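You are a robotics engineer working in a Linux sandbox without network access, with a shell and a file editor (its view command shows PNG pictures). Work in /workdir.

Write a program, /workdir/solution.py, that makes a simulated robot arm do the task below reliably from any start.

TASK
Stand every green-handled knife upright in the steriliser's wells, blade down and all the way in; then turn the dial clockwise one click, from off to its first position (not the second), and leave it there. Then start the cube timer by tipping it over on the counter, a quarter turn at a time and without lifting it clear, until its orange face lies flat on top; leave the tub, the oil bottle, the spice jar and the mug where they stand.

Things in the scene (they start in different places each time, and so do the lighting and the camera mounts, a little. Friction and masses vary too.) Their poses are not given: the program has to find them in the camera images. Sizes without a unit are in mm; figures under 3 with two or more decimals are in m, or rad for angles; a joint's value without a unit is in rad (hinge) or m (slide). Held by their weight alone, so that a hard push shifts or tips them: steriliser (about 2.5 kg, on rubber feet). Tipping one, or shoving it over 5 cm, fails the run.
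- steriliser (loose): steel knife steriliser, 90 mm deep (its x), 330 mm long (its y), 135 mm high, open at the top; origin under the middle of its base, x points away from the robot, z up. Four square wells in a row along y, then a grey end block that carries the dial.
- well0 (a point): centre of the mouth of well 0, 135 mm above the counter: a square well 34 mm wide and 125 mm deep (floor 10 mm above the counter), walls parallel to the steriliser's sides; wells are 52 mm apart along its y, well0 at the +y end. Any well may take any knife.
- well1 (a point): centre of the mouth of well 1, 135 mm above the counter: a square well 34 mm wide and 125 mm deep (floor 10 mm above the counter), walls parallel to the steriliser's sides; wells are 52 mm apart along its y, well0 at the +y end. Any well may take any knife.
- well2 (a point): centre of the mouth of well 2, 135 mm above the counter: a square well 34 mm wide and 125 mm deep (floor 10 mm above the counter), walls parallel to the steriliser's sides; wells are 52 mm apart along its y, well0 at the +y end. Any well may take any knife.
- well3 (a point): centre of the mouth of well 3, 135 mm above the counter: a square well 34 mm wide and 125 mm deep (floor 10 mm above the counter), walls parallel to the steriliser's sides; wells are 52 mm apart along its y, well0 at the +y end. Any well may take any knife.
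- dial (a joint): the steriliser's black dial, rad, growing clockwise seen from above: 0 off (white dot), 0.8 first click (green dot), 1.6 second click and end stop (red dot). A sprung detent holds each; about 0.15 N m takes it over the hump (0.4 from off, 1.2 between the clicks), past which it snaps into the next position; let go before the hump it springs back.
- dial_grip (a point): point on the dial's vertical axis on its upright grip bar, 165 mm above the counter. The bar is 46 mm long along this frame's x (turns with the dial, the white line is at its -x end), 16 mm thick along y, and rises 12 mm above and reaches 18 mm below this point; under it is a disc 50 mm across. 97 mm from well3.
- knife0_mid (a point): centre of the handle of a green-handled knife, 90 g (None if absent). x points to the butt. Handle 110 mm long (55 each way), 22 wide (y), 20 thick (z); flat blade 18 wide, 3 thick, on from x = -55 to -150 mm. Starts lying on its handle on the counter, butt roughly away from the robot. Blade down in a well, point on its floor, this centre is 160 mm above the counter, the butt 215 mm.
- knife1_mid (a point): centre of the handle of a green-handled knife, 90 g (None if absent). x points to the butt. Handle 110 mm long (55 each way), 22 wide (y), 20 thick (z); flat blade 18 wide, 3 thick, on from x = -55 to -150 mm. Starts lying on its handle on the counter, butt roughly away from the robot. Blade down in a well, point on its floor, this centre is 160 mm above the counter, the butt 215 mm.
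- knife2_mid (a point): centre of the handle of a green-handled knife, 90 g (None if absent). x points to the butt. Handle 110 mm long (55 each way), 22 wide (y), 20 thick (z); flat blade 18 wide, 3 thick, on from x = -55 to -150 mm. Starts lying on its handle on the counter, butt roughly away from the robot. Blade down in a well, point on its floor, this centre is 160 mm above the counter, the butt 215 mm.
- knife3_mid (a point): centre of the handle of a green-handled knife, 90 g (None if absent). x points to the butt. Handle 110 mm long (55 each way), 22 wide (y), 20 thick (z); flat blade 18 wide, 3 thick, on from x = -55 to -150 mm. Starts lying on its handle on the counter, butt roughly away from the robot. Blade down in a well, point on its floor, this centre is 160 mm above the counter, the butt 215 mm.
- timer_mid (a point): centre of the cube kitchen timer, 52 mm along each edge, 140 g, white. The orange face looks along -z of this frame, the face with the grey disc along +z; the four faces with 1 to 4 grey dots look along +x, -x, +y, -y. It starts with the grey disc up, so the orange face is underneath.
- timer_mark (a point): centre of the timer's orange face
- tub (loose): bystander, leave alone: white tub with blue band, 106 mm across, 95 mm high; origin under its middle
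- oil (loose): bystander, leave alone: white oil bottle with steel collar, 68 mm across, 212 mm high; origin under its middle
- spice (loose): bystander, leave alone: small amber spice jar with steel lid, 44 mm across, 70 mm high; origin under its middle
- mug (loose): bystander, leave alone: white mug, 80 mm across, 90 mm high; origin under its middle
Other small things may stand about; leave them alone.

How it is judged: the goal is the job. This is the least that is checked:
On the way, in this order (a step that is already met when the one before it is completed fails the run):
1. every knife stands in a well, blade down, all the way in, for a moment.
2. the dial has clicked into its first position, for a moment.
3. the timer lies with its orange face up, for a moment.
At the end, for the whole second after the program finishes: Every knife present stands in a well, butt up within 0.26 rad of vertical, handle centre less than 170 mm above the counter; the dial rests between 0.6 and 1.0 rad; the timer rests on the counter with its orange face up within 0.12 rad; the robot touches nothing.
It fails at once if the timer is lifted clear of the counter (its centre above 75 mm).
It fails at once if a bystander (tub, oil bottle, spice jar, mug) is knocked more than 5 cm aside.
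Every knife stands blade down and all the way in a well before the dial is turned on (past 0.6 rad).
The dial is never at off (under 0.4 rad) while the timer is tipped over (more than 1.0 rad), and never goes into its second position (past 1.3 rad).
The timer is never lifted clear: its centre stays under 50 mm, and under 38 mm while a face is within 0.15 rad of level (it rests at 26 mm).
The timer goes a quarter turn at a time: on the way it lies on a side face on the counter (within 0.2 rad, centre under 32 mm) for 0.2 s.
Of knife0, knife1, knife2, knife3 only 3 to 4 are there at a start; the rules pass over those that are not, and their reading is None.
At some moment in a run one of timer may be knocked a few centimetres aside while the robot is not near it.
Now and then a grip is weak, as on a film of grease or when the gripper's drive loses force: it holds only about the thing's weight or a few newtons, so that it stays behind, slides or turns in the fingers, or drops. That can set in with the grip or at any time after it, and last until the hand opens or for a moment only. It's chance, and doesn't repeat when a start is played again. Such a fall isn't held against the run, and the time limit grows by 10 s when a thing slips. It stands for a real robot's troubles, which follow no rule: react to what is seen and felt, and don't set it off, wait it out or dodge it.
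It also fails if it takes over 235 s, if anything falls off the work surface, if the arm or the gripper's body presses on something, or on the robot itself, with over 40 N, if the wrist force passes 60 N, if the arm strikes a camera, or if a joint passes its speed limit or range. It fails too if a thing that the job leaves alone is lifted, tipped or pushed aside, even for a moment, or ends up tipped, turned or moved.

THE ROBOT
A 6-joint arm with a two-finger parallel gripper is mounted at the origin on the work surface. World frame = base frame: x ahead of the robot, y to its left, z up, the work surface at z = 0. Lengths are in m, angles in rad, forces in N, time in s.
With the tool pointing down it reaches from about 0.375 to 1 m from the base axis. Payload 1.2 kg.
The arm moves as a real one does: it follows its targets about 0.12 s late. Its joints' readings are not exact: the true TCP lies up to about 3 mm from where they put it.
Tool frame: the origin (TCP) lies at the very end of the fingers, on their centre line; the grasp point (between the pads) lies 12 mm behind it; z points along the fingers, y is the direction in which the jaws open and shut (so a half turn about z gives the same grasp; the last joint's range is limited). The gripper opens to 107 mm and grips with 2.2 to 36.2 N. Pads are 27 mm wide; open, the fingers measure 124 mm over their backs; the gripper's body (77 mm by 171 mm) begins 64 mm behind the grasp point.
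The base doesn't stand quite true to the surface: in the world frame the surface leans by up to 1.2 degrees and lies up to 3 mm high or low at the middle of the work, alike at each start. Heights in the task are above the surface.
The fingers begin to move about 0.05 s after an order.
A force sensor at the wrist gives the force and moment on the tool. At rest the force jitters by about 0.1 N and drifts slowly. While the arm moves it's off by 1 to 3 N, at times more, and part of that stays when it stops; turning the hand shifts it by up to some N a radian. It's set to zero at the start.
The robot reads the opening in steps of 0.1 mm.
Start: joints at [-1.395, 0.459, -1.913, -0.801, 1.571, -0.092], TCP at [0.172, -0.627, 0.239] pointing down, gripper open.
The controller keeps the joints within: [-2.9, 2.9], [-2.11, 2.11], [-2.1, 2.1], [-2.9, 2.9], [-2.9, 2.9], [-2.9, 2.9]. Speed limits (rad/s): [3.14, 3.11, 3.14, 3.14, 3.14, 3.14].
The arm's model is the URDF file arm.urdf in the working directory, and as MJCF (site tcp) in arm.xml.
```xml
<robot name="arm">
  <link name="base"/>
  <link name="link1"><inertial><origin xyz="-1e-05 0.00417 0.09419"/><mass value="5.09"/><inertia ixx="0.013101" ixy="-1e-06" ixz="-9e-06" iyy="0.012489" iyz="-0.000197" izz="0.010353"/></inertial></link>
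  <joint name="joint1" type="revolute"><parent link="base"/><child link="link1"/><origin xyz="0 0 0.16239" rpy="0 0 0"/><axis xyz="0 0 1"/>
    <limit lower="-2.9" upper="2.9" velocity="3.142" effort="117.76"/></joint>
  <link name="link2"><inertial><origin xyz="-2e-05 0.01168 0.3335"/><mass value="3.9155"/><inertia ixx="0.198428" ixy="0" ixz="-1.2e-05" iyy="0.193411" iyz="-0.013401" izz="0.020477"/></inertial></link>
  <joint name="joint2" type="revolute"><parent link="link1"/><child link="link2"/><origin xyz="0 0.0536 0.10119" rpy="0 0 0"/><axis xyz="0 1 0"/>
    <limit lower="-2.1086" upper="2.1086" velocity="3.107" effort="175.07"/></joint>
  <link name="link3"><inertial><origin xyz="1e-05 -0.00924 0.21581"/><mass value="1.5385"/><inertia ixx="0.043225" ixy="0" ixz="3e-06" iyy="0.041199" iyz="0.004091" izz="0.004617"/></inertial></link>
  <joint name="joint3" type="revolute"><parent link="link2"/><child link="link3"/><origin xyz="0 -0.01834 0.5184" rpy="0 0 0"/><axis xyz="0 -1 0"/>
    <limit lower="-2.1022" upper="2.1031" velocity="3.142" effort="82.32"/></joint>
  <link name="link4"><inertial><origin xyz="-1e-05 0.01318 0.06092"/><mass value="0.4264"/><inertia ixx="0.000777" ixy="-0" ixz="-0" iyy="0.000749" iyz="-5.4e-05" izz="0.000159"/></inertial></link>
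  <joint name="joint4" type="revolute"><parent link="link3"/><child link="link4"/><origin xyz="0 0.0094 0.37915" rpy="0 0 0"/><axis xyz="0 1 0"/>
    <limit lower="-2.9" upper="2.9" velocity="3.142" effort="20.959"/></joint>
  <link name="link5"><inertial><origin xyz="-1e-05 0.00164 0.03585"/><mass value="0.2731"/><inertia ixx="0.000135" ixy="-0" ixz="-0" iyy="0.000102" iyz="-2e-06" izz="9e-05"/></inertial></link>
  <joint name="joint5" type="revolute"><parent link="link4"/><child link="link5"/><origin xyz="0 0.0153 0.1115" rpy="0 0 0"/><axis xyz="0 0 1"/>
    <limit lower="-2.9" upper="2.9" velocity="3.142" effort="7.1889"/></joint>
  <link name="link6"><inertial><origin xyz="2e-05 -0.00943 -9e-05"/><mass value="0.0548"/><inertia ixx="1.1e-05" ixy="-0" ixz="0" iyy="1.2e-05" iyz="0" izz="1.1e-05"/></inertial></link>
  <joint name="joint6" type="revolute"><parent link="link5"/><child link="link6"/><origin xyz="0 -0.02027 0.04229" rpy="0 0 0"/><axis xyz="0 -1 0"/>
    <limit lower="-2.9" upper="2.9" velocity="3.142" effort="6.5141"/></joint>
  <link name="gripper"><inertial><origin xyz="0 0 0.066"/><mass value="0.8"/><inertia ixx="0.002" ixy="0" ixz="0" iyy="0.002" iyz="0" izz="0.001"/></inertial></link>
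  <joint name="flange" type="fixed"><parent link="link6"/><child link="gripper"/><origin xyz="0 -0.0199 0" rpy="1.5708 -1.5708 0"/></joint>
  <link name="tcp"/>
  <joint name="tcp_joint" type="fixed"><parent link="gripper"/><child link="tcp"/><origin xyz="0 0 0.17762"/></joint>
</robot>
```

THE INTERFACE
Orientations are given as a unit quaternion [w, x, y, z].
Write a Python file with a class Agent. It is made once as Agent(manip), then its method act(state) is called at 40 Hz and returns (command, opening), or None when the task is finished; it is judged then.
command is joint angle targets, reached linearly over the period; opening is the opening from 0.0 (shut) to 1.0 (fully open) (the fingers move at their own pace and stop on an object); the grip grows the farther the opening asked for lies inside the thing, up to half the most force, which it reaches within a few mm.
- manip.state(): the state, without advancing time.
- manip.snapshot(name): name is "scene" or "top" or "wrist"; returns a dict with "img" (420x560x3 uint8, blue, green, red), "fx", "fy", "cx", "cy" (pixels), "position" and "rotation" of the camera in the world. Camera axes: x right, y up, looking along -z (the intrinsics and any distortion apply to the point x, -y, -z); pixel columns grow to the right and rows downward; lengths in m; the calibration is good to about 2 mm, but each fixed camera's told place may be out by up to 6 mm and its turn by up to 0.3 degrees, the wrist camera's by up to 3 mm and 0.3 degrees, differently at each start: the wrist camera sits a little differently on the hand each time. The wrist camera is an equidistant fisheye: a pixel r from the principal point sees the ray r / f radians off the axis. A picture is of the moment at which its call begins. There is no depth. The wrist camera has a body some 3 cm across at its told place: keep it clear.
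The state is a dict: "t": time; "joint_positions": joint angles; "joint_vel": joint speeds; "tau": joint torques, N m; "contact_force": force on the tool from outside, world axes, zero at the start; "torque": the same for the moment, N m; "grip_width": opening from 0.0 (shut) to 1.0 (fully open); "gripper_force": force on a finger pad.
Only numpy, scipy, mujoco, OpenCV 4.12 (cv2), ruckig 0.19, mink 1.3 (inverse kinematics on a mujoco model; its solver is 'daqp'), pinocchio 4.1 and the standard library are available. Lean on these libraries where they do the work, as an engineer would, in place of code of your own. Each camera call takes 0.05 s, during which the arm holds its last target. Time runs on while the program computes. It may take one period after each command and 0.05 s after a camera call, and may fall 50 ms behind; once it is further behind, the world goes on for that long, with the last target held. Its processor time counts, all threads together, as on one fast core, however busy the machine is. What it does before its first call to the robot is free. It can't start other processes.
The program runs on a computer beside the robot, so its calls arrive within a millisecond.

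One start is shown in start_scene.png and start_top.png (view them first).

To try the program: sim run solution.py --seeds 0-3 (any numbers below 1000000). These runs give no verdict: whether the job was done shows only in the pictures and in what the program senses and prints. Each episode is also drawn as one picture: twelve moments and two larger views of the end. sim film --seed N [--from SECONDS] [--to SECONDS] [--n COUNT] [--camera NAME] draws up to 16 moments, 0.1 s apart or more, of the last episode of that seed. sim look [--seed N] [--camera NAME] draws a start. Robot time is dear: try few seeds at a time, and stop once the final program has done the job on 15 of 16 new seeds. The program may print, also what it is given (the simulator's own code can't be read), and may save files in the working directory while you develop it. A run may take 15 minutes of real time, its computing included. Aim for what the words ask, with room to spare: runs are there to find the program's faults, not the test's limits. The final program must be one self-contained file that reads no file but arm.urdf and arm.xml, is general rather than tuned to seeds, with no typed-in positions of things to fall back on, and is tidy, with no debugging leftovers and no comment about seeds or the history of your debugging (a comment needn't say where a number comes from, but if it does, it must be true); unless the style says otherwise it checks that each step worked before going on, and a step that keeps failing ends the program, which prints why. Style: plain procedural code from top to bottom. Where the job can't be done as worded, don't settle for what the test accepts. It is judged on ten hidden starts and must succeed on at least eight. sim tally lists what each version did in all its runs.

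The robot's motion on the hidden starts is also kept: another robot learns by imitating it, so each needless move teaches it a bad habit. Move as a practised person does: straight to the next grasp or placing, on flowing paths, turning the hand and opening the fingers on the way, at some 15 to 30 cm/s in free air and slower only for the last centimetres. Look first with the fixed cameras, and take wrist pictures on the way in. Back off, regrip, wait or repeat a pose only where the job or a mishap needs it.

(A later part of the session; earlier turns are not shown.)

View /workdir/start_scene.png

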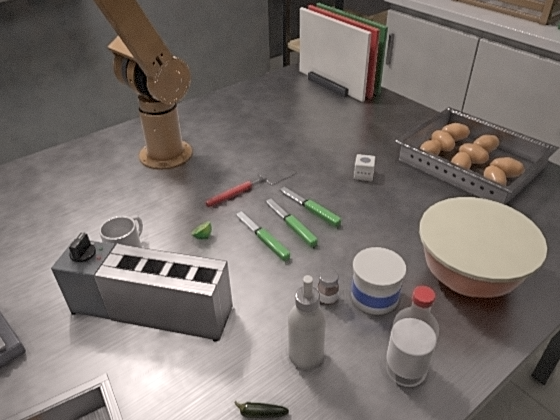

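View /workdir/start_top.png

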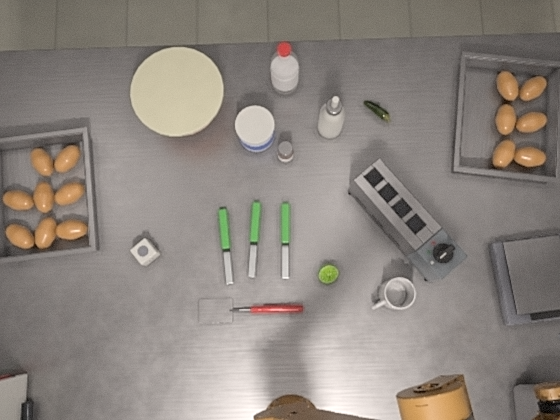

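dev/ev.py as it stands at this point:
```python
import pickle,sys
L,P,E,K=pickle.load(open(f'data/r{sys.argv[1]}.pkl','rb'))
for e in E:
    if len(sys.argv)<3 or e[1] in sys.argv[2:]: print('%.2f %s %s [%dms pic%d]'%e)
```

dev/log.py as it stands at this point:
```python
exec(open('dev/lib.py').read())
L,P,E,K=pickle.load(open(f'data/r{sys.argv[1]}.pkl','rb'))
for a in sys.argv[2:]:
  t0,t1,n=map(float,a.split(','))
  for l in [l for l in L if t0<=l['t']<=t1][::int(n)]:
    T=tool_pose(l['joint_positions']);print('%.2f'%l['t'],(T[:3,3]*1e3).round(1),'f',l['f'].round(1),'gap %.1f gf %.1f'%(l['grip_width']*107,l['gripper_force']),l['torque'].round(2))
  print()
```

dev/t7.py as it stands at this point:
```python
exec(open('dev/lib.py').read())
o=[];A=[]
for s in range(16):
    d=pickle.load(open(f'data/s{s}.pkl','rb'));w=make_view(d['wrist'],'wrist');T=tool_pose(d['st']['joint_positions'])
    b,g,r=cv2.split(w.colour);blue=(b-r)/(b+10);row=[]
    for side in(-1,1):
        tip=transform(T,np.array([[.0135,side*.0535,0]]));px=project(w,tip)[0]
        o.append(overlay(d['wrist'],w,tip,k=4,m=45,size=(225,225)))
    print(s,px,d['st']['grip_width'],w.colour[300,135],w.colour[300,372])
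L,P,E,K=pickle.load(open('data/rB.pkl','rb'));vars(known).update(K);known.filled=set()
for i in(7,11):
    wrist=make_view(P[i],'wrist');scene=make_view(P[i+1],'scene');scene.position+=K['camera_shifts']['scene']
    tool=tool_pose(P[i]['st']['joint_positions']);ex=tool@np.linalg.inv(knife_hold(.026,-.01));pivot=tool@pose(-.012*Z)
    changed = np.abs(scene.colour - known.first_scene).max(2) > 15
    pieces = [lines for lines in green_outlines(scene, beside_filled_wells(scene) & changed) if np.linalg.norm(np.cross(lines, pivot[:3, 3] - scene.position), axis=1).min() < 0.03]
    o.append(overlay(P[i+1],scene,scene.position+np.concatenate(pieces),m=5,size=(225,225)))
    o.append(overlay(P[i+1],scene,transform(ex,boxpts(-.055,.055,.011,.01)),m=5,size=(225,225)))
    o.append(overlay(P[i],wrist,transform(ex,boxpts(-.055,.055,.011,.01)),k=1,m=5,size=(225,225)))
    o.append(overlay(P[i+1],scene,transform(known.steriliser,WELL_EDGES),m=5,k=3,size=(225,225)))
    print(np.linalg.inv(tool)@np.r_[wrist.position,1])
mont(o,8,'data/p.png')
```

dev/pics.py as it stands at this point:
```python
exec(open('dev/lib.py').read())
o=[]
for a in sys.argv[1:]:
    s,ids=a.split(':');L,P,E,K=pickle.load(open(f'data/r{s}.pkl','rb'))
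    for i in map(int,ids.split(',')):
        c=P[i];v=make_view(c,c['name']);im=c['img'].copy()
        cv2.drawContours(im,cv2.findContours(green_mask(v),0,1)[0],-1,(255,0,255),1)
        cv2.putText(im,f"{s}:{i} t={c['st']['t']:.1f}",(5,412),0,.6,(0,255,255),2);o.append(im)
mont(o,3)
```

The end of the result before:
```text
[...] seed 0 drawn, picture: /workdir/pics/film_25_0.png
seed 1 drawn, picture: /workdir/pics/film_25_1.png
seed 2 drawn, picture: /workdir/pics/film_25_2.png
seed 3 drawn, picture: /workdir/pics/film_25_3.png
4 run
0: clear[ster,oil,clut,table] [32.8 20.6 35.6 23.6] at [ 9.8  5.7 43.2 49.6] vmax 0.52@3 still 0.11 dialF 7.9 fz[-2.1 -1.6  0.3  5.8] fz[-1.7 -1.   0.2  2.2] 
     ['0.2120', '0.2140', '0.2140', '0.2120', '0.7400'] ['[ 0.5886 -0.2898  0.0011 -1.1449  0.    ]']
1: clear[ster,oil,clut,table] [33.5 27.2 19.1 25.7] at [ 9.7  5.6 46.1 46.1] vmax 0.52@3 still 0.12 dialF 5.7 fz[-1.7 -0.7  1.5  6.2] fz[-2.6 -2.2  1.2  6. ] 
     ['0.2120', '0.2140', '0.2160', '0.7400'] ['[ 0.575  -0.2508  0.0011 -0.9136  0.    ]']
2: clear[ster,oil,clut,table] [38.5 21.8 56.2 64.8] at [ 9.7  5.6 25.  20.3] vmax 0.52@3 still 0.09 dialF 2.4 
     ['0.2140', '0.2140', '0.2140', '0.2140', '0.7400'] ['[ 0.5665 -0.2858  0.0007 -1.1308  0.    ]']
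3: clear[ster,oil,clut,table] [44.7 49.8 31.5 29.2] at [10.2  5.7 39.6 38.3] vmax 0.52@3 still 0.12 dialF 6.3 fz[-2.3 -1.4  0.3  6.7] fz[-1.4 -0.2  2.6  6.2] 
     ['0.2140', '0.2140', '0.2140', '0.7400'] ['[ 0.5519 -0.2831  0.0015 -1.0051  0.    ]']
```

```bash
cd /workdir; python dev/ev.py 1 | grep -v -e True -e survey -e assign| head -40; python dev/ev.py 2 | tail -22; python dev/ev.py 0 | tail -14; python dev/log.py 0 0,3.6,8 36.6,38.6,3 | cut -c1-90; python - <<'E'
import pickle
L,P,E,K=pickle.load(open('data/r2.pkl','rb'));print([(i,p['name']) for i,p in enumerate(P)][-12:])
E
```

View /workdir/pics/film_25_2.png

```text
0.00 wrist_camera_shift [ 0.0019 -0.0013 -0.0004] [8ms pic0]
0.00 find_timer [0.5123 0.3811 0.     0.1978 0.    ] [21ms pic2]
0.00 find_oil [ 0.765 -0.119  0.   ] [210ms pic2]
3.41 refine_steriliser [ 0.575  -0.2508  0.0011 -0.9136  0.    ] [12ms pic3]
4.56 refine_knife [ 0.5364 -0.0049  0.01   -0.0324  0.    ] [4ms pic4]
5.81 handle_ends [129. 339.] [9ms pic5]
6.58 handle_ends [130. 338.] [7ms pic6]
6.58 has_slipped False [7ms pic6]
7.68 handle_ends [129. 338.] [4ms pic7]
7.68 has_slipped False [4ms pic7]
9.58 handle_top 0.2120 [1ms pic8]
10.13 stow_knife None [0ms pic8]
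11.61 refine_knife [ 0.5484  0.0672  0.01   -0.0178  0.    ] [4ms pic9]
12.86 handle_ends [131. 342.] [6ms pic10]
13.73 handle_ends [133. 343.] [8ms pic11]
13.73 has_slipped False [8ms pic11]
14.91 handle_ends [132. 342.] [12ms pic12]
14.91 has_slipped False [12ms pic12]
15.48 feel_along False [0ms pic12]
16.11 measure_hold [ 0.0168 -0.     -0.0015  3.1416  0.1835] [0ms pic14]
16.63 measure_hold [ 0.0168  0.     -0.0015 -3.1416  0.1857] [0ms pic16]
18.96 handle_top 0.2140 [0ms pic17]
19.51 stow_knife None [0ms pic17]
21.38 refine_knife [ 0.5287  0.235   0.01   -0.0823  0.    ] [4ms pic18]
22.63 handle_ends [132. 343.] [8ms pic19]
23.76 handle_ends [135. 343.] [7ms pic20]
23.76 has_slipped False [7ms pic20]
25.21 handle_ends [135. 343.] [6ms pic21]
25.21 has_slipped False [6ms pic21]
26.56 feel_along False [0ms pic21]
27.81 measure_hold [ 0.0172  0.      0.     -3.1416  0.2553] [0ms pic23]
28.33 measure_hold [ 0.017   0.      0.0001 -3.1416  0.255 ] [0ms pic25]
30.66 handle_top 0.2160 [4ms pic26]
31.21 stow_knife None [0ms pic26]
31.21 wells_with_handles {0, 1, 2} [4ms pic27]
34.58 comply None [0ms pic27]
35.18 read_dial 0.7400 [0ms pic28]
35.18 find_timer [0.4863 0.3324 0.     0.1955 0.    ] [16ms pic29]
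35.18 plan_tipping ([ 0.4863  0.3324  0.     -1.3753  0.    ], 3.1416) [108ms pic29]
38.44 find_timer [0.4892 0.3356 0.     0.1955 0.    ] [15ms pic30]
31.61 handle_ends [134. 343.] [8ms pic22]
31.61 has_slipped False [8ms pic22]
33.51 feel_along True [0ms pic22]
33.51 handle_top 0.2140 [4ms pic23]
34.06 stow_knife None [0ms pic23]
34.06 wells_with_handles {0, 1, 2, 3} [4ms pic24]
36.06 feel_along True [0ms pic24]
37.51 comply None [0ms pic24]
38.11 read_dial 0.7400 [0ms pic25]
38.11 find_timer [ 0.4521  0.3816  0.     -0.3622  0.    ] [15ms pic26]
38.11 plan_tipping ([ 0.4521  0.3816  0.     -1.933   0.    ], 0) [171ms pic26]
41.42 find_timer [ 0.4933  0.3532  0.     -0.3282  0.    ] [14ms pic27]
41.42 plan_tipping ([0.4933 0.3532 0.     2.8133 0.    ], 0) [131ms pic27]
44.52 find_timer None [4ms pic28]
44.52 find_timer None [0ms pic29]
44.52 find_timer None [4ms pic30]
44.52 plan_tipping ([ 0.4557  0.384   0.     -1.9375  0.    ], 0) [167ms pic30]
47.77 find_timer [ 0.4932  0.3529  0.     -0.3367  0.    ] [12ms pic31]
47.77 plan_tipping ([0.4932 0.3529 0.     2.8048 0.    ], 0) [142ms pic31]
50.89 find_timer None [0ms pic32]
50.89 find_timer None [0ms pic33]
50.89 find_timer None [4ms pic34]
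41.27 find_timer [ 0.4973  0.3077  0.     -0.1323  0.    ] [16ms pic27]
41.27 plan_tipping ([ 0.4973  0.3077  0.     -1.703   0.    ], 0) [94ms pic27]
42.02 find_timer [ 0.4979  0.3079  0.     -0.12    0.    ] [12ms pic28]
43.17 feel_along True [0ms pic28]
43.44 grip True [0ms pic28]
45.37 comply None [0ms pic28]
45.47 tip_over None [0ms pic28]
46.49 find_timer None [3ms pic29]
46.49 refine_timer [ 0.492   0.2591  0.     -1.6908  0.    ] [4ms pic29]
46.99 feel_along True [0ms pic29]
47.27 grip True [0ms pic29]
49.37 comply None [0ms pic29]
49.47 tip_over None [0ms pic29]
50.37 shows_orange True [1ms pic30]
0.00 [ 172.  -621.9  248. ] f [0. 0. 0.] gap 107.0 gf 0.0 [-0. -0.  0.]
0.67 [ 170.9 -621.1  247.2] f [-0.4  0.2  0.7] gap 107.0 gf 0.0 [-0.01  0.    0.01]
0.87 [ 164.1 -606.3  234.7] f [-0.6 -0.8 -0.4] gap 107.0 gf 0.0 [-0.06 -0.07 -0.01]
1.07 [ 153.9 -581.   227.2] f [-0.2  1.4  0.2] gap 107.0 gf 0.0 [-0.13 -0.29  0.  ]
1.27 [ 146.7 -565.   241.5] f [-0.5  0.1  0.3] gap 107.0 gf 0.0 [-0.14 -0.44 -0.02]
1.47 [ 151.4 -564.   269.9] f [ 0.3 -0.4  0.2] gap 107.0 gf 0.0 [-0.08 -0.54  0.  ]
1.67 [ 174.6 -576.4  301.9] f [ 0.9 -1.2  0.6] gap 107.0 gf 0.0 [ 0.07 -0.57 -0.  ]
1.87 [ 219.2 -594.9  327.2] f [ 0.7 -0.8  0.7] gap 107.0 gf 0.0 [ 0.22 -0.53 -0.  ]
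2.07 [ 282.7 -608.7  338.5] f [-0.3 -1.3  0.1] gap 107.0 gf 0.0 [ 0.38 -0.42  0.01]
2.27 [ 358.2 -606.6  333. ] f [-0.1  0.5  1.3] gap 107.0 gf 0.0 [ 0.49 -0.26  0.01]
2.47 [ 435.4 -580.1  313.5] f [-0.2 -0.1  0.4] gap 107.0 gf 0.0 [ 0.52 -0.11 -0.  ]
2.67 [ 503.5 -525.4  287.1] f [ 0.5 -0.4 -0.5] gap 107.0 gf 0.0 [0.46 0.03 0.  ]
2.87 [ 554.3 -444.6  264.2] f [ 0.5 -1.9  0.5] gap 107.0 gf 0.0 [0.35 0.11 0.  ]
3.07 [ 583.6 -346.7  254.8] f [0.1 1.2 0.6] gap 107.0 gf 0.0 [0.17 0.11 0.04]
3.27 [ 590.3 -274.1  252.7] f [ 0.8 -0.2  0.8] gap 107.0 gf 0.0 [0.07 0.1  0.03]
3.52 [ 585.8 -231.1  248. ] f [ 0.6  0.1 -0.7] gap 84.2 gf 0.0 [0.02 0.12 0.02]

36.62 [ 430.4 -361.5  156.2] f [1.4 1.4 0.6] gap 16.0 gf 18.1 [ 0.   -0.19  0.17]
36.69 [ 430.3 -361.6  156.2] f [ 0.7  0.8 -0.2] gap 16.0 gf 18.1 [-0.06 -0.02  0.2 ]
36.77 [ 430.2 -361.6  156.2] f [-0.6  0.7  0.9] gap 16.0 gf 18.1 [-0.11  0.09  0.24]
36.84 [ 430.  -361.7  156.2] f [-1.7 -0.1  0.5] gap 16.0 gf 18.1 [-0.07  0.32  0.22]
36.92 [ 429.9 -361.7  156.2] f [-2.2  1.2 -0.8] gap 15.9 gf 18.1 [-0.02  0.57  0.16]
36.99 [ 429.7 -361.7  156.2] f [-2.5  0.1  1. ] gap 15.9 gf 18.1 [-0.1   0.66  0.06]
37.07 [ 429.5 -361.7  156.2] f [-3.2 -0.9  2.2] gap 15.9 gf 18.1 [-0.2   0.64 -0.02]
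37.14 [ 429.3 -361.7  156.2] f [-3.4 -0.1  3.5] gap 15.9 gf 18.1 [-0.15  0.55 -0.05]
37.22 [ 429.2 -361.7  156.2] f [-2.1 -0.6  4.7] gap 15.9 gf 18.1 [-0.14  0.44 -0.02]
37.29 [ 429.  -361.6  156.2] f [-1.5 -0.4  3.2] gap 15.9 gf 18.1 [-0.19  0.31  0.01]
37.37 [ 429.  -361.6  156.2] f [-1.3  0.2  4.1] gap 15.9 gf 18.1 [-0.22  0.26  0.04]
37.44 [ 428.9 -361.6  156.2] f [-1.7 -0.3  3.8] gap 15.9 gf 18.1 [-0.22  0.31  0.06]
37.52 [ 428.9 -361.6  156.2] f [-1.9 -0.4  3.9] gap 15.9 gf 18.1 [-0.2   0.39  0.06]
37.59 [ 429.4 -361.6  155.7] f [ 0.3 -0.1 -0.2] gap 24.5 gf 0.0 [-0.13  0.07  0.05]
37.67 [ 429.5 -361.6  155.7] f [ 0.2 -0.   0.1] gap 36.0 gf 0.0 [-0.13  0.08  0.04]
37.74 [ 429.4 -361.5  155.9] f [ 0.2 -0.1 -0.2] gap 39.2 gf 0.0 [-0.14  0.09  0.05]
37.82 [ 429.1 -361.1  158.4] f [-0.2  0.2 -0.7] gap 39.8 gf 0.0 [-0.12  0.1   0.06]
37.89 [ 429.1 -361.   165.2] f [-0.1 -0.2  0.1] gap 39.9 gf 0.0 [-0.13  0.08  0.05]
37.97 [ 429.3 -361.2  176.8] f [ 0.6  0.1 -0.2] gap 39.9 gf 0.0 [-0.12  0.09  0.04]
38.04 [ 429.6 -361.5  191.3] f [-0.4  0.2  0.1] gap 40.0 gf 0.0 [-0.12  0.07  0.04]
38.29 [ 429.8 -361.8  219.3] f [ 0.1  0.3 -0.6] gap 40.0 gf 0.0 [-0.12  0.09  0.03]
38.37 [ 429.3 -361.2  222.8] f [-0.  -0.5 -0.7] gap 48.5 gf 0.0 [-0.13  0.08  0.04]
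38.44 [ 429.1 -360.1  232.6] f [ 0.5 -1.2  0.6] gap 62.9 gf 0.0 [-0.19  0.08  0.05]
38.52 [ 429.8 -355.4  243. ] f [-0.3 -1.4  1.2] gap 74.4 gf 0.0 [-0.2   0.09  0.05]
38.59 [ 430.8 -343.7  249. ] f [-0.5 -0.8  0.3] gap 77.3 gf 0.0 [-0.21  0.07  0.05]

[(25, 'wrist'), (26, 'top'), (27, 'wrist'), (28, 'wrist'), (29, 'top'), (30, 'scene'), (31, 'wrist'), (32, 'wrist'), (33, 'top'), (34, 'scene'), (35, 'top'), (36, 'scene')]
```

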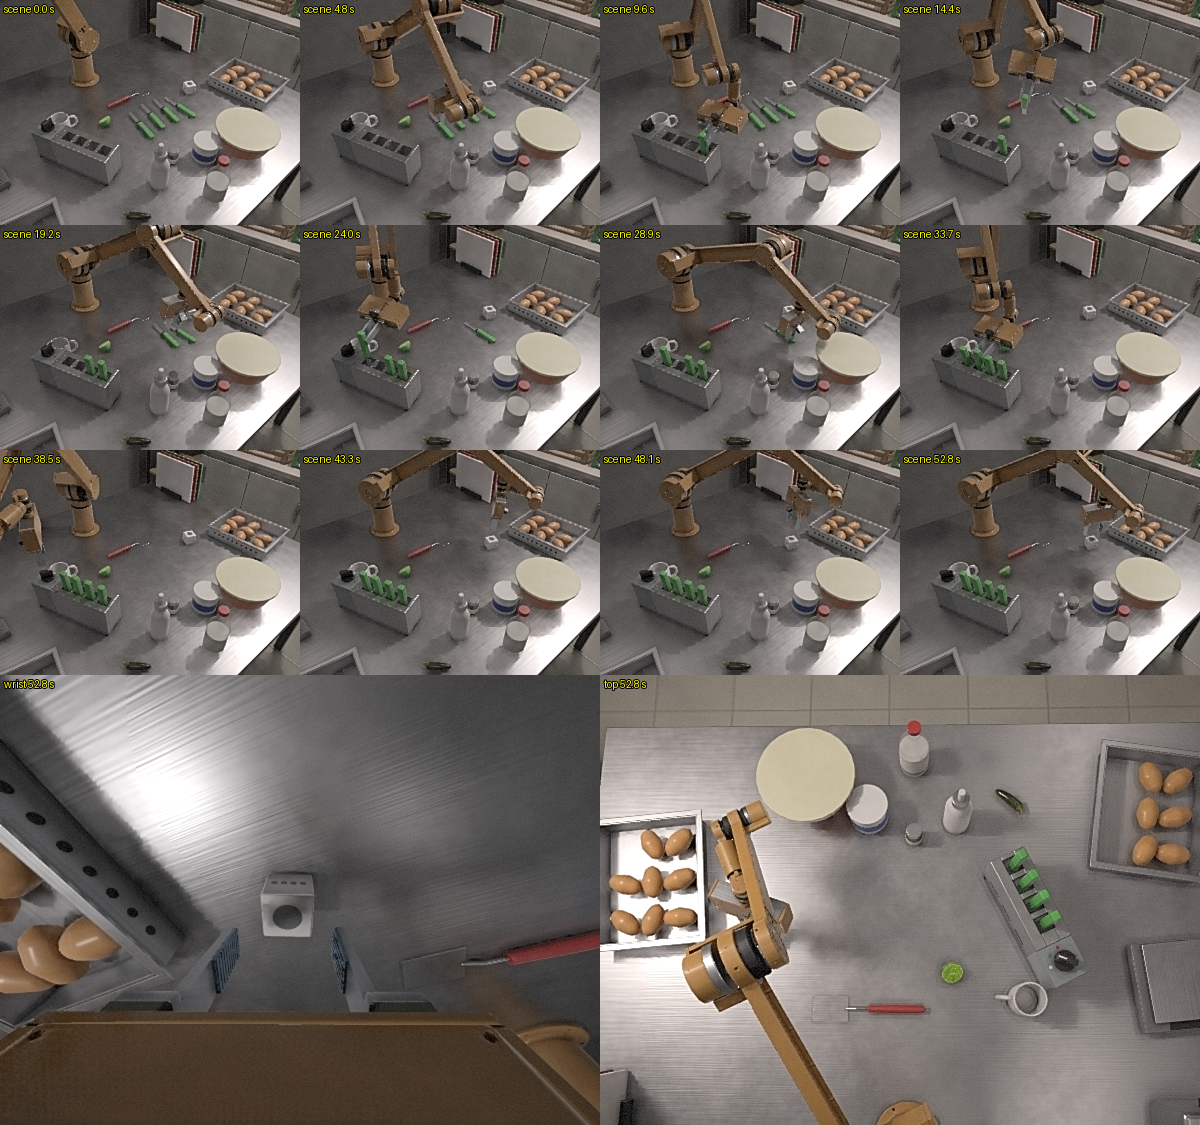

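```bash
cd /workdir; cp data/r1.pkl data/rC.pkl; cp data/r2.pkl data/rD.pkl; cat > dev/t10.py <<'E'
exec(open('dev/lib.py').read())
L,P,E,K=pickle.load(open('data/rC.pkl','rb'))
o=[cv2.resize(P[i]['img'][0:380,200:300],None,fx=2.2,fy=2.2,interpolation=cv2.INTER_CUBIC) for i in(5,7,10,11,12,19,20,21)]
mont(o,8,'data/p.png')
vars(known).update(K)
for i in(5,10,19): print(pp(tool_pose(P[i]['st']['joint_positions'])))
for i in(5,6,7,10,11,12,13,19,20,21,22):
    w=make_view(P[i],'wrist');b,g,r=cv2.split(w.colour);e=g-np.maximum(r,b);o=[]
    for row in(150,190,230):
        p=e[row-5:row+5,210:295].mean(0);p=np.clip(p/np.median(p[30:55]),0,1);o+=[p.sum(),(p*np.arange(85)).sum()/p.sum()]
    print(i,np.round(o,1))
E
python dev/t10.py; python dev/log.py C 12.6,13.8,4 15.3,15.7,2 26.4,26.8,2
```

View /workdir/data/p.png

```text
[ 0.5563 -0.0055  0.0043  3.1091  0.0098]
[0.5667 0.0669 0.0062 3.1238 0.1498]
[0.5461 0.2336 0.0071 3.0592 0.2198]
5 [48.9 36.5 48.2 37.  46.  37.8]
6 [49.6 35.9 48.3 36.5 46.2 37.3]
7 [50.9 36.  49.3 36.5 45.7 37.5]
10 [45.6 38.2 45.7 38.5 44.4 38.9]
11 [45.  38.3 44.9 38.4 44.3 38.6]
12 [40.3 39.5 44.4 38.4 44.4 38.5]
13 [42.4 37.  46.1 37.2 44.6 38.1]
19 [44.  38.6 44.  39.  43.2 39.1]
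20 [45.1 39.1 45.6 38.8 44.7 38.9]
21 [40.5 38.7 43.4 38.3 44.2 39.3]
22 [39.9 38.4 43.7 38.2 44.7 38.9]
12.61 [566.5  66.9   6.4] f [0.1 0.2 0.1] gap 44.1 gf 0.0 [ 0.   -0.07 -0.01]
12.71 [566.7  66.9   6.2] f [ 0.1 -0.   0.5] gap 39.4 gf 0.0 [ 0.   -0.06 -0.01]
12.81 [566.7  66.9   6.2] f [-0.2 -0.1  0.6] gap 21.9 gf 19.3 [-0.07 -0.04  0.02]
12.96 [566.7  66.9   6.2] f [ 0.1 -0.1  0.4] gap 21.9 gf 18.0 [-0.03 -0.07 -0.  ]
13.06 [566.7  66.9   6.2] f [-0.2 -0.1  0. ] gap 21.9 gf 18.0 [-0.02 -0.05  0.01]
13.16 [566.6  67.    9. ] f [-0.2  0.3 -1.4] gap 21.9 gf 18.0 [-0.02 -0.15  0.  ]
13.26 [566.   66.2  21.3] f [ 1.1  1.2 -2.1] gap 21.9 gf 18.0 [ 0.02 -0.15 -0.  ]
13.36 [565.9  60.7  41.8] f [ 0.9  0.8 -1.1] gap 21.9 gf 18.0 [ 0.04 -0.12 -0.  ]
13.46 [565.6  48.4  64.5] f [ 0.7 -1.5 -2.8] gap 21.9 gf 18.1 [ 0.04 -0.36 -0.  ]
13.56 [564.5  31.9  87.8] f [-0.2 -0.7  0.8] gap 21.9 gf 18.1 [0.09 0.06 0.01]
13.66 [563.2  14.4 110.4] f [ 1.4 -0.4 -0.4] gap 21.9 gf 18.1 [0.13 0.14 0.01]

15.31 [ 596.3 -236.   322.6] f [-0.4  0.1 -1.4] gap 21.9 gf 18.1 [0.65 0.54 0.01]
15.36 [ 597.6 -237.7  317.1] f [ 0.6 -0.8 -0.5] gap 21.9 gf 18.1 [0.65 0.53 0.03]
15.41 [ 598.1 -238.2  310.6] f [ 0.6 -0.2 -0.1] gap 21.9 gf 18.1 [0.66 0.53 0.03]
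15.46 [ 598.2 -238.3  303.8] f [-0.5  0.3 -0.8] gap 21.9 gf 18.1 [0.66 0.55 0.01]
15.51 [ 600.6 -239.8  301.3] f [-2.5  1.4 29.9] gap 22.0 gf 18.1 [-4.07 -2.63 -0.39]
15.56 [ 602.7 -240.5  300.7] f [-2.5  0.4 25.8] gap 22.1 gf 18.1 [-3.49 -2.12 -0.4 ]
15.61 [ 601.5 -239.9  301.1] f [-1.3  0.4  9. ] gap 22.0 gf 18.0 [-0.88 -0.5  -0.11]
15.66 [ 600.2 -239.2  301.6] f [-0.2  0.4 -0.3] gap 22.0 gf 17.9 [0.54 0.45 0.04]

26.41 [ 556.1 -269.3  215.8] f [-0.7 -0.1 -1.5] gap 21.9 gf 18.1 [0.68 0.55 0.02]
26.46 [ 556.1 -269.3  212.2] f [-0.1  0.8 -1.3] gap 21.9 gf 18.1 [0.67 0.56 0.02]
26.51 [ 556.2 -269.3  209.2] f [-0.2  0.4 -1.3] gap 21.9 gf 18.1 [0.66 0.53 0.02]
26.56 [ 556.4 -269.5  206.9] f [-3.8  3.6 13.8] gap 21.9 gf 18.1 [-1.4  -1.02 -0.04]
26.61 [ 558.  -270.6  206.9] f [-2.9  0.8 19. ] gap 21.9 gf 18.1 [-2.33 -1.38 -0.45]
26.66 [ 558.1 -270.6  207.1] f [-1.5  0.  10.6] gap 21.9 gf 18.1 [-0.96 -0.46 -0.27]
26.71 [ 557.6 -269.9  207.2] f [-0.1 -0.1  1.2] gap 21.9 gf 18.1 [0.36 0.29 0.05]
26.76 [ 556.9 -269.5  207.4] f [-0.1  0.2 -0.7] gap 21.9 gf 18.1 [0.66 0.53 0.02]
```

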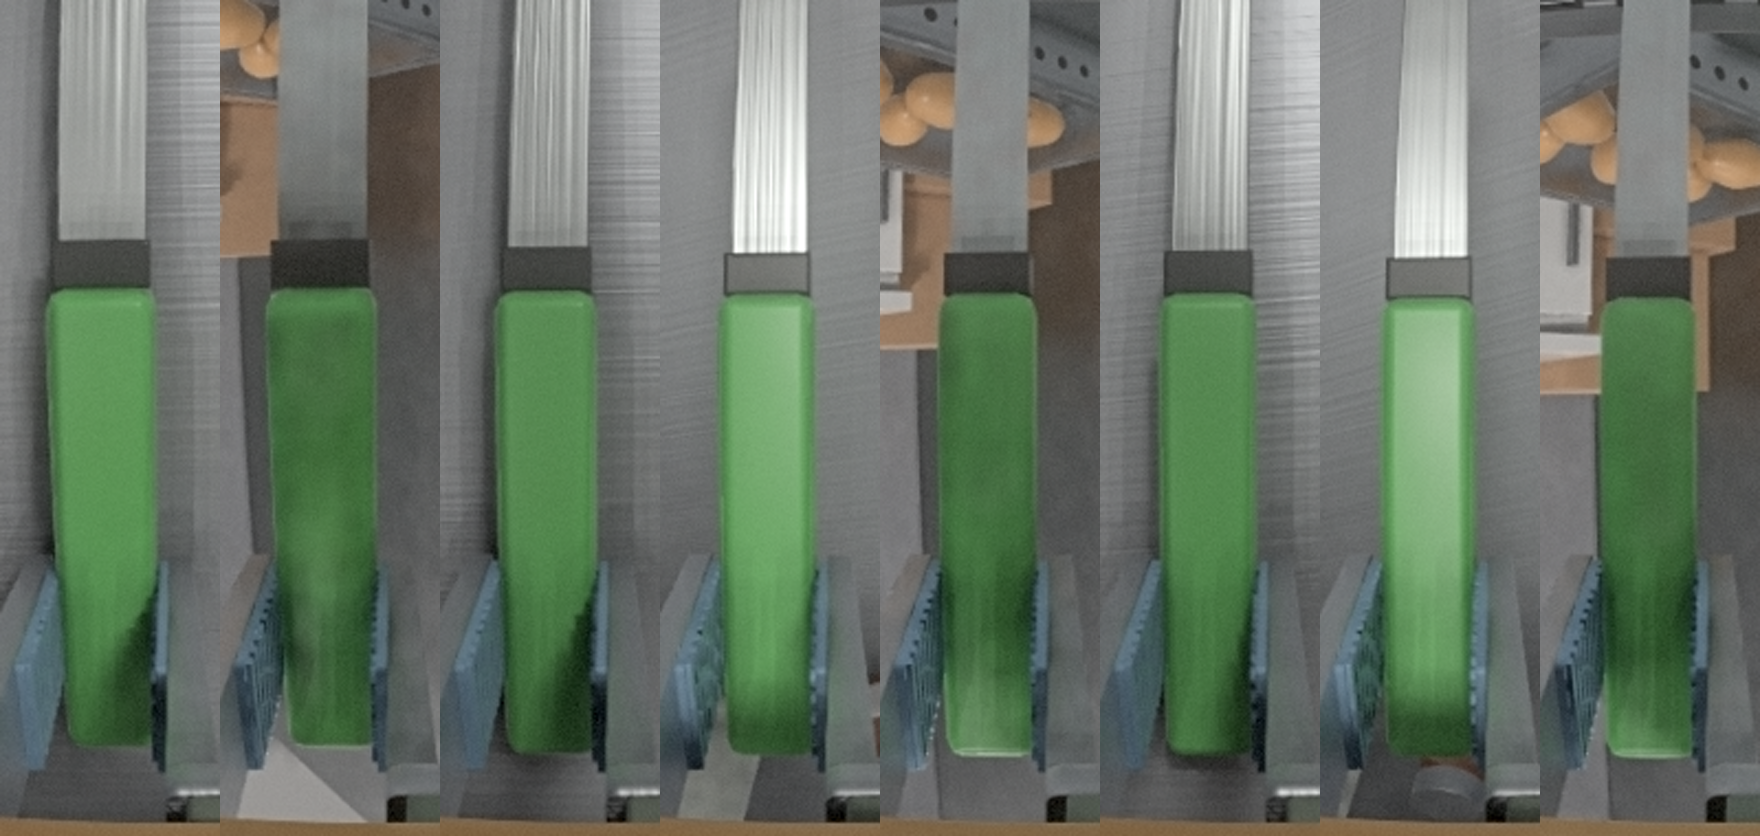

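```bash
cd /workdir; cat > dev/sag.py <<'E'
exec(open('dev/lib.py').read())
for s in sys.argv[1:]:
    L,P,E,K=pickle.load(open(f'data/r{s}.pkl','rb'));o=''
    for e in E:
        if e[1]=='grip' and o: print(s,o);o=''
        if e[1]=='handle_ends':
            w=make_view(P[e[4]],'wrist');r0=int(float(e[2][1:].split()[0]));p=np.abs(np.diff(w.light[:,240:262].mean(1)));k=r0-28+p[r0-28:r0-12].argmax()
            if not o:o='lean %.2f'%pp(tool_pose(P[e[4]]['st']['joint_positions']))[4]
            o+=' | %s %.1f'%(e[2],(p[k-2:k+3]*np.arange(k-2,k+3)).sum()/p[k-2:k+3].sum())
        if e[1]=='measure_hold':o+=' '+e[2]
E
python dev/sag.py 0 1 2 3 B; python dev/log.py C 22.7,23.5,1 | cut -c1-100
```

```text
0 lean 0.01 | [131. 339.] 109.2 | [131. 339.] 109.3 | [131. 339.] 109.5
0 lean 0.15 | [132. 343.] 112.1 | [132. 342.] 112.3 | [132. 342.] 112.3
0 lean 0.15 | [132. 343.] 112.7 | [132. 343.] 112.9 | [132. 342.] 112.8
0 lean 0.15 | [131. 342.] 112.0 | [132. 342.] 112.3 | [131. 341.] 112.2
1 lean 0.01 | [129. 339.] 107.9 | [130. 338.] 108.0 | [129. 338.] 107.8
1 lean 0.15 | [131. 342.] 111.3 | [133. 343.] 114.0 | [132. 342.] 113.7 [ 0.0168 -0.     -0.0015  3.1416  0.1835] [ 0.0168  0.     -0.0015 -3.1416  0.1857]
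1 lean 0.22 | [132. 343.] 112.9 | [135. 343.] 116.0 | [135. 343.] 115.9 [ 0.0172  0.      0.     -3.1416  0.2553] [ 0.017   0.      0.0001 -3.1416  0.255 ]
2 lean 0.08 | [133. 341.] 112.1 | [134. 341.] 111.6 | [133. 342.] 112.3
2 lean 0.15 | [134. 343.] 114.0 | [134. 343.] 113.6 | [134. 343.] 114.3
2 lean 0.29 | [138. 345.] 120.2 | [138. 346.] 119.9 | [138. 346.] 120.3
3 lean 0.15 | [129. 341.] 108.4 | [129. 341.] 108.2 | [128. 341.] 108.0
3 lean 0.15 | [129. 341.] 109.0 | [130. 342.] 109.2 | [128. 342.] 108.8
3 lean 0.22 | [131. 343.] 112.3 | [132. 344.] 112.1 | [131. 344.] 112.0
B lean 0.01 | [127. 337.] 105.7 | [128. 337.] 105.8 | [114. 328.] 92.1 [ 0.0184 -0.     -0.0015 -3.1416 -0.1117] [ 0.0179 -0.     -0.0023 -3.1416 -0.1406] [ 0.0182 -0.     -0.002  -3.1416 -0.1382] [ 0.0165 -0.     -0.0016 -3.1416 -0.107 ] [ 0.0168 -0.     -0.0025  3.1416 -0.1283] [ 0.0154 -0.     -0.0014  3.1416 -0.103 ] [ 0.0162 -0.     -0.0026  3.1416 -0.1138] [ 0.016  -0.     -0.0023  3.1416 -0.1162]
B lean -0.20 | [130. 326.] 105.8 | [131. 326.] 105.9 | [131. 325.] 109.8
B lean 0.15 | [128. 340.] 108.3 | [129. 339.] 108.6 | [128. 339.] 108.5
B lean 0.15 | [129. 341.] 109.2 | [129. 340.] 109.3 | [129. 339.] 109.4
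B lean 0.15 | [128. 340.] 109.3 | [129. 340.] 109.4 | [128. 339.] 109.4
22.71 [546.1 233.6   7.1] f [0.2 0.  0.3] gap 21.9 gf 18.1 [-0.01 -0.11  0.  ]
22.73 [546.1 233.6   7.1] f [ 0.1 -0.1  0.3] gap 21.9 gf 18.1 [-0.03 -0.13 -0.  ]
22.76 [546.1 233.6   7.1] f [ 0.2 -0.   0.4] gap 21.9 gf 18.1 [-0.02 -0.12 -0.01]
22.78 [546.1 233.7   7.1] f [-0.2  1.   0.3] gap 21.9 gf 18.1 [ 0.05 -0.07  0.06]
22.81 [546.1 233.6   7.1] f [0.1 0.1 0.3] gap 22.0 gf 11.9 [-0.02 -0.1   0.  ]
22.83 [546.1 233.7   7.1] f [-0.   0.   0.1] gap 22.0 gf 10.3 [-0.03 -0.08  0.  ]
22.86 [546.1 233.7   7.2] f [ 0.1  0.2 -0.4] gap 22.0 gf 9.8 [-0.01 -0.12 -0.  ]
22.88 [546.1 233.7   7.6] f [ 0.2  0.3 -1. ] gap 22.0 gf 9.7 [-0.01 -0.16 -0.01]
22.91 [546.  233.7   8.5] f [ 0.5  0.2 -1.1] gap 22.0 gf 9.6 [-0.01 -0.15 -0.01]
22.93 [545.8 233.6   9.9] f [ 0.5  0.5 -0.7] gap 22.0 gf 9.6 [-0.01 -0.16  0.01]
22.96 [545.6 233.6  12. ] f [ 0.5  0.5 -0.7] gap 22.0 gf 9.6 [ 0.   -0.16 -0.01]
22.98 [545.4 233.4  14.7] f [0.6 0.3 0. ] gap 21.9 gf 18.1 [ 0.01 -0.11 -0.02]
23.01 [545.3 233.1  18. ] f [ 0.7  0.5 -1. ] gap 21.9 gf 18.1 [ 0.   -0.2  -0.01]
23.03 [545.2 232.5  22. ] f [ 0.7  0.8 -2. ] gap 21.9 gf 18.1 [ 0.03 -0.21 -0.02]
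23.06 [545.1 231.4  26.4] f [ 0.4  0.7 -1.9] gap 21.9 gf 18.1 [ 0.04 -0.22 -0.02]
23.08 [544.9 229.9  31.3] f [ 0.6  1.4 -2. ] gap 21.9 gf 18.1 [ 0.05 -0.16 -0.03]
23.11 [544.9 227.9  36.2] f [-0.5  1.3 -2.6] gap 21.9 gf 18.1 [ 0.08 -0.18 -0.  ]
23.13 [544.8 225.3  41.2] f [-0.4  0.8 -2.3] gap 21.9 gf 18.1 [ 0.07 -0.17 -0.  ]
23.16 [544.7 222.1  46. ] f [ 1.   0.2 -1.1] gap 21.9 gf 18.1 [ 0.08 -0.17 -0.01]
23.18 [544.6 218.3  50.8] f [ 1.9  0.7 -0.4] gap 21.9 gf 18.1 [ 0.08 -0.15 -0.01]
23.21 [544.3 214.   55.4] f [ 1.7  0.6 -0.4] gap 21.9 gf 18.1 [ 0.05 -0.15 -0.  ]
23.23 [544.  209.3  60. ] f [ 0.8  0.3 -0.1] gap 21.9 gf 18.1 [ 0.06 -0.14 -0.  ]
23.26 [543.7 204.2  64.4] f [-0.2  1.1 -0.6] gap 21.9 gf 18.1 [ 0.05 -0.11 -0.01]
23.28 [543.2 198.8  68.8] f [-0.5  0.8  0.3] gap 21.9 gf 18.1 [ 0.06 -0.1  -0.  ]
23.31 [542.8 193.2  73.1] f [0.1 0.4 0.4] gap 21.9 gf 18.1 [ 0.05 -0.07  0.  ]
23.33 [542.3 187.6  77.3] f [-1.4  0.9 -0. ] gap 21.9 gf 18.1 [ 0.05 -0.04 -0.  ]
23.36 [541.8 181.8  81.5] f [-1.  -0.7  0.6] gap 21.9 gf 18.1 [ 0.05 -0.05  0.01]
23.38 [541.3 176.1  85.6] f [-0.4  0.2  0.3] gap 21.9 gf 18.1 [ 0.08 -0.03 -0.  ]
23.41 [540.8 170.3  89.6] f [-0.7  0.4  0.6] gap 21.9 gf 18.1 [ 0.07 -0.   -0.01]
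23.43 [540.3 164.4  93.5] f [-0.   1.  -0.6] gap 21.9 gf 18.1 [0.08 0.   0.01]
23.46 [539.7 158.6  97.4] f [-0.3  0.2 -0.2] gap 21.9 gf 18.1 [0.09 0.03 0.01]
23.48 [539.2 152.8 101.3] f [ 0.3 -0.8 -1.8] gap 21.9 gf 18.1 [ 0.08  0.04 -0.  ]
```

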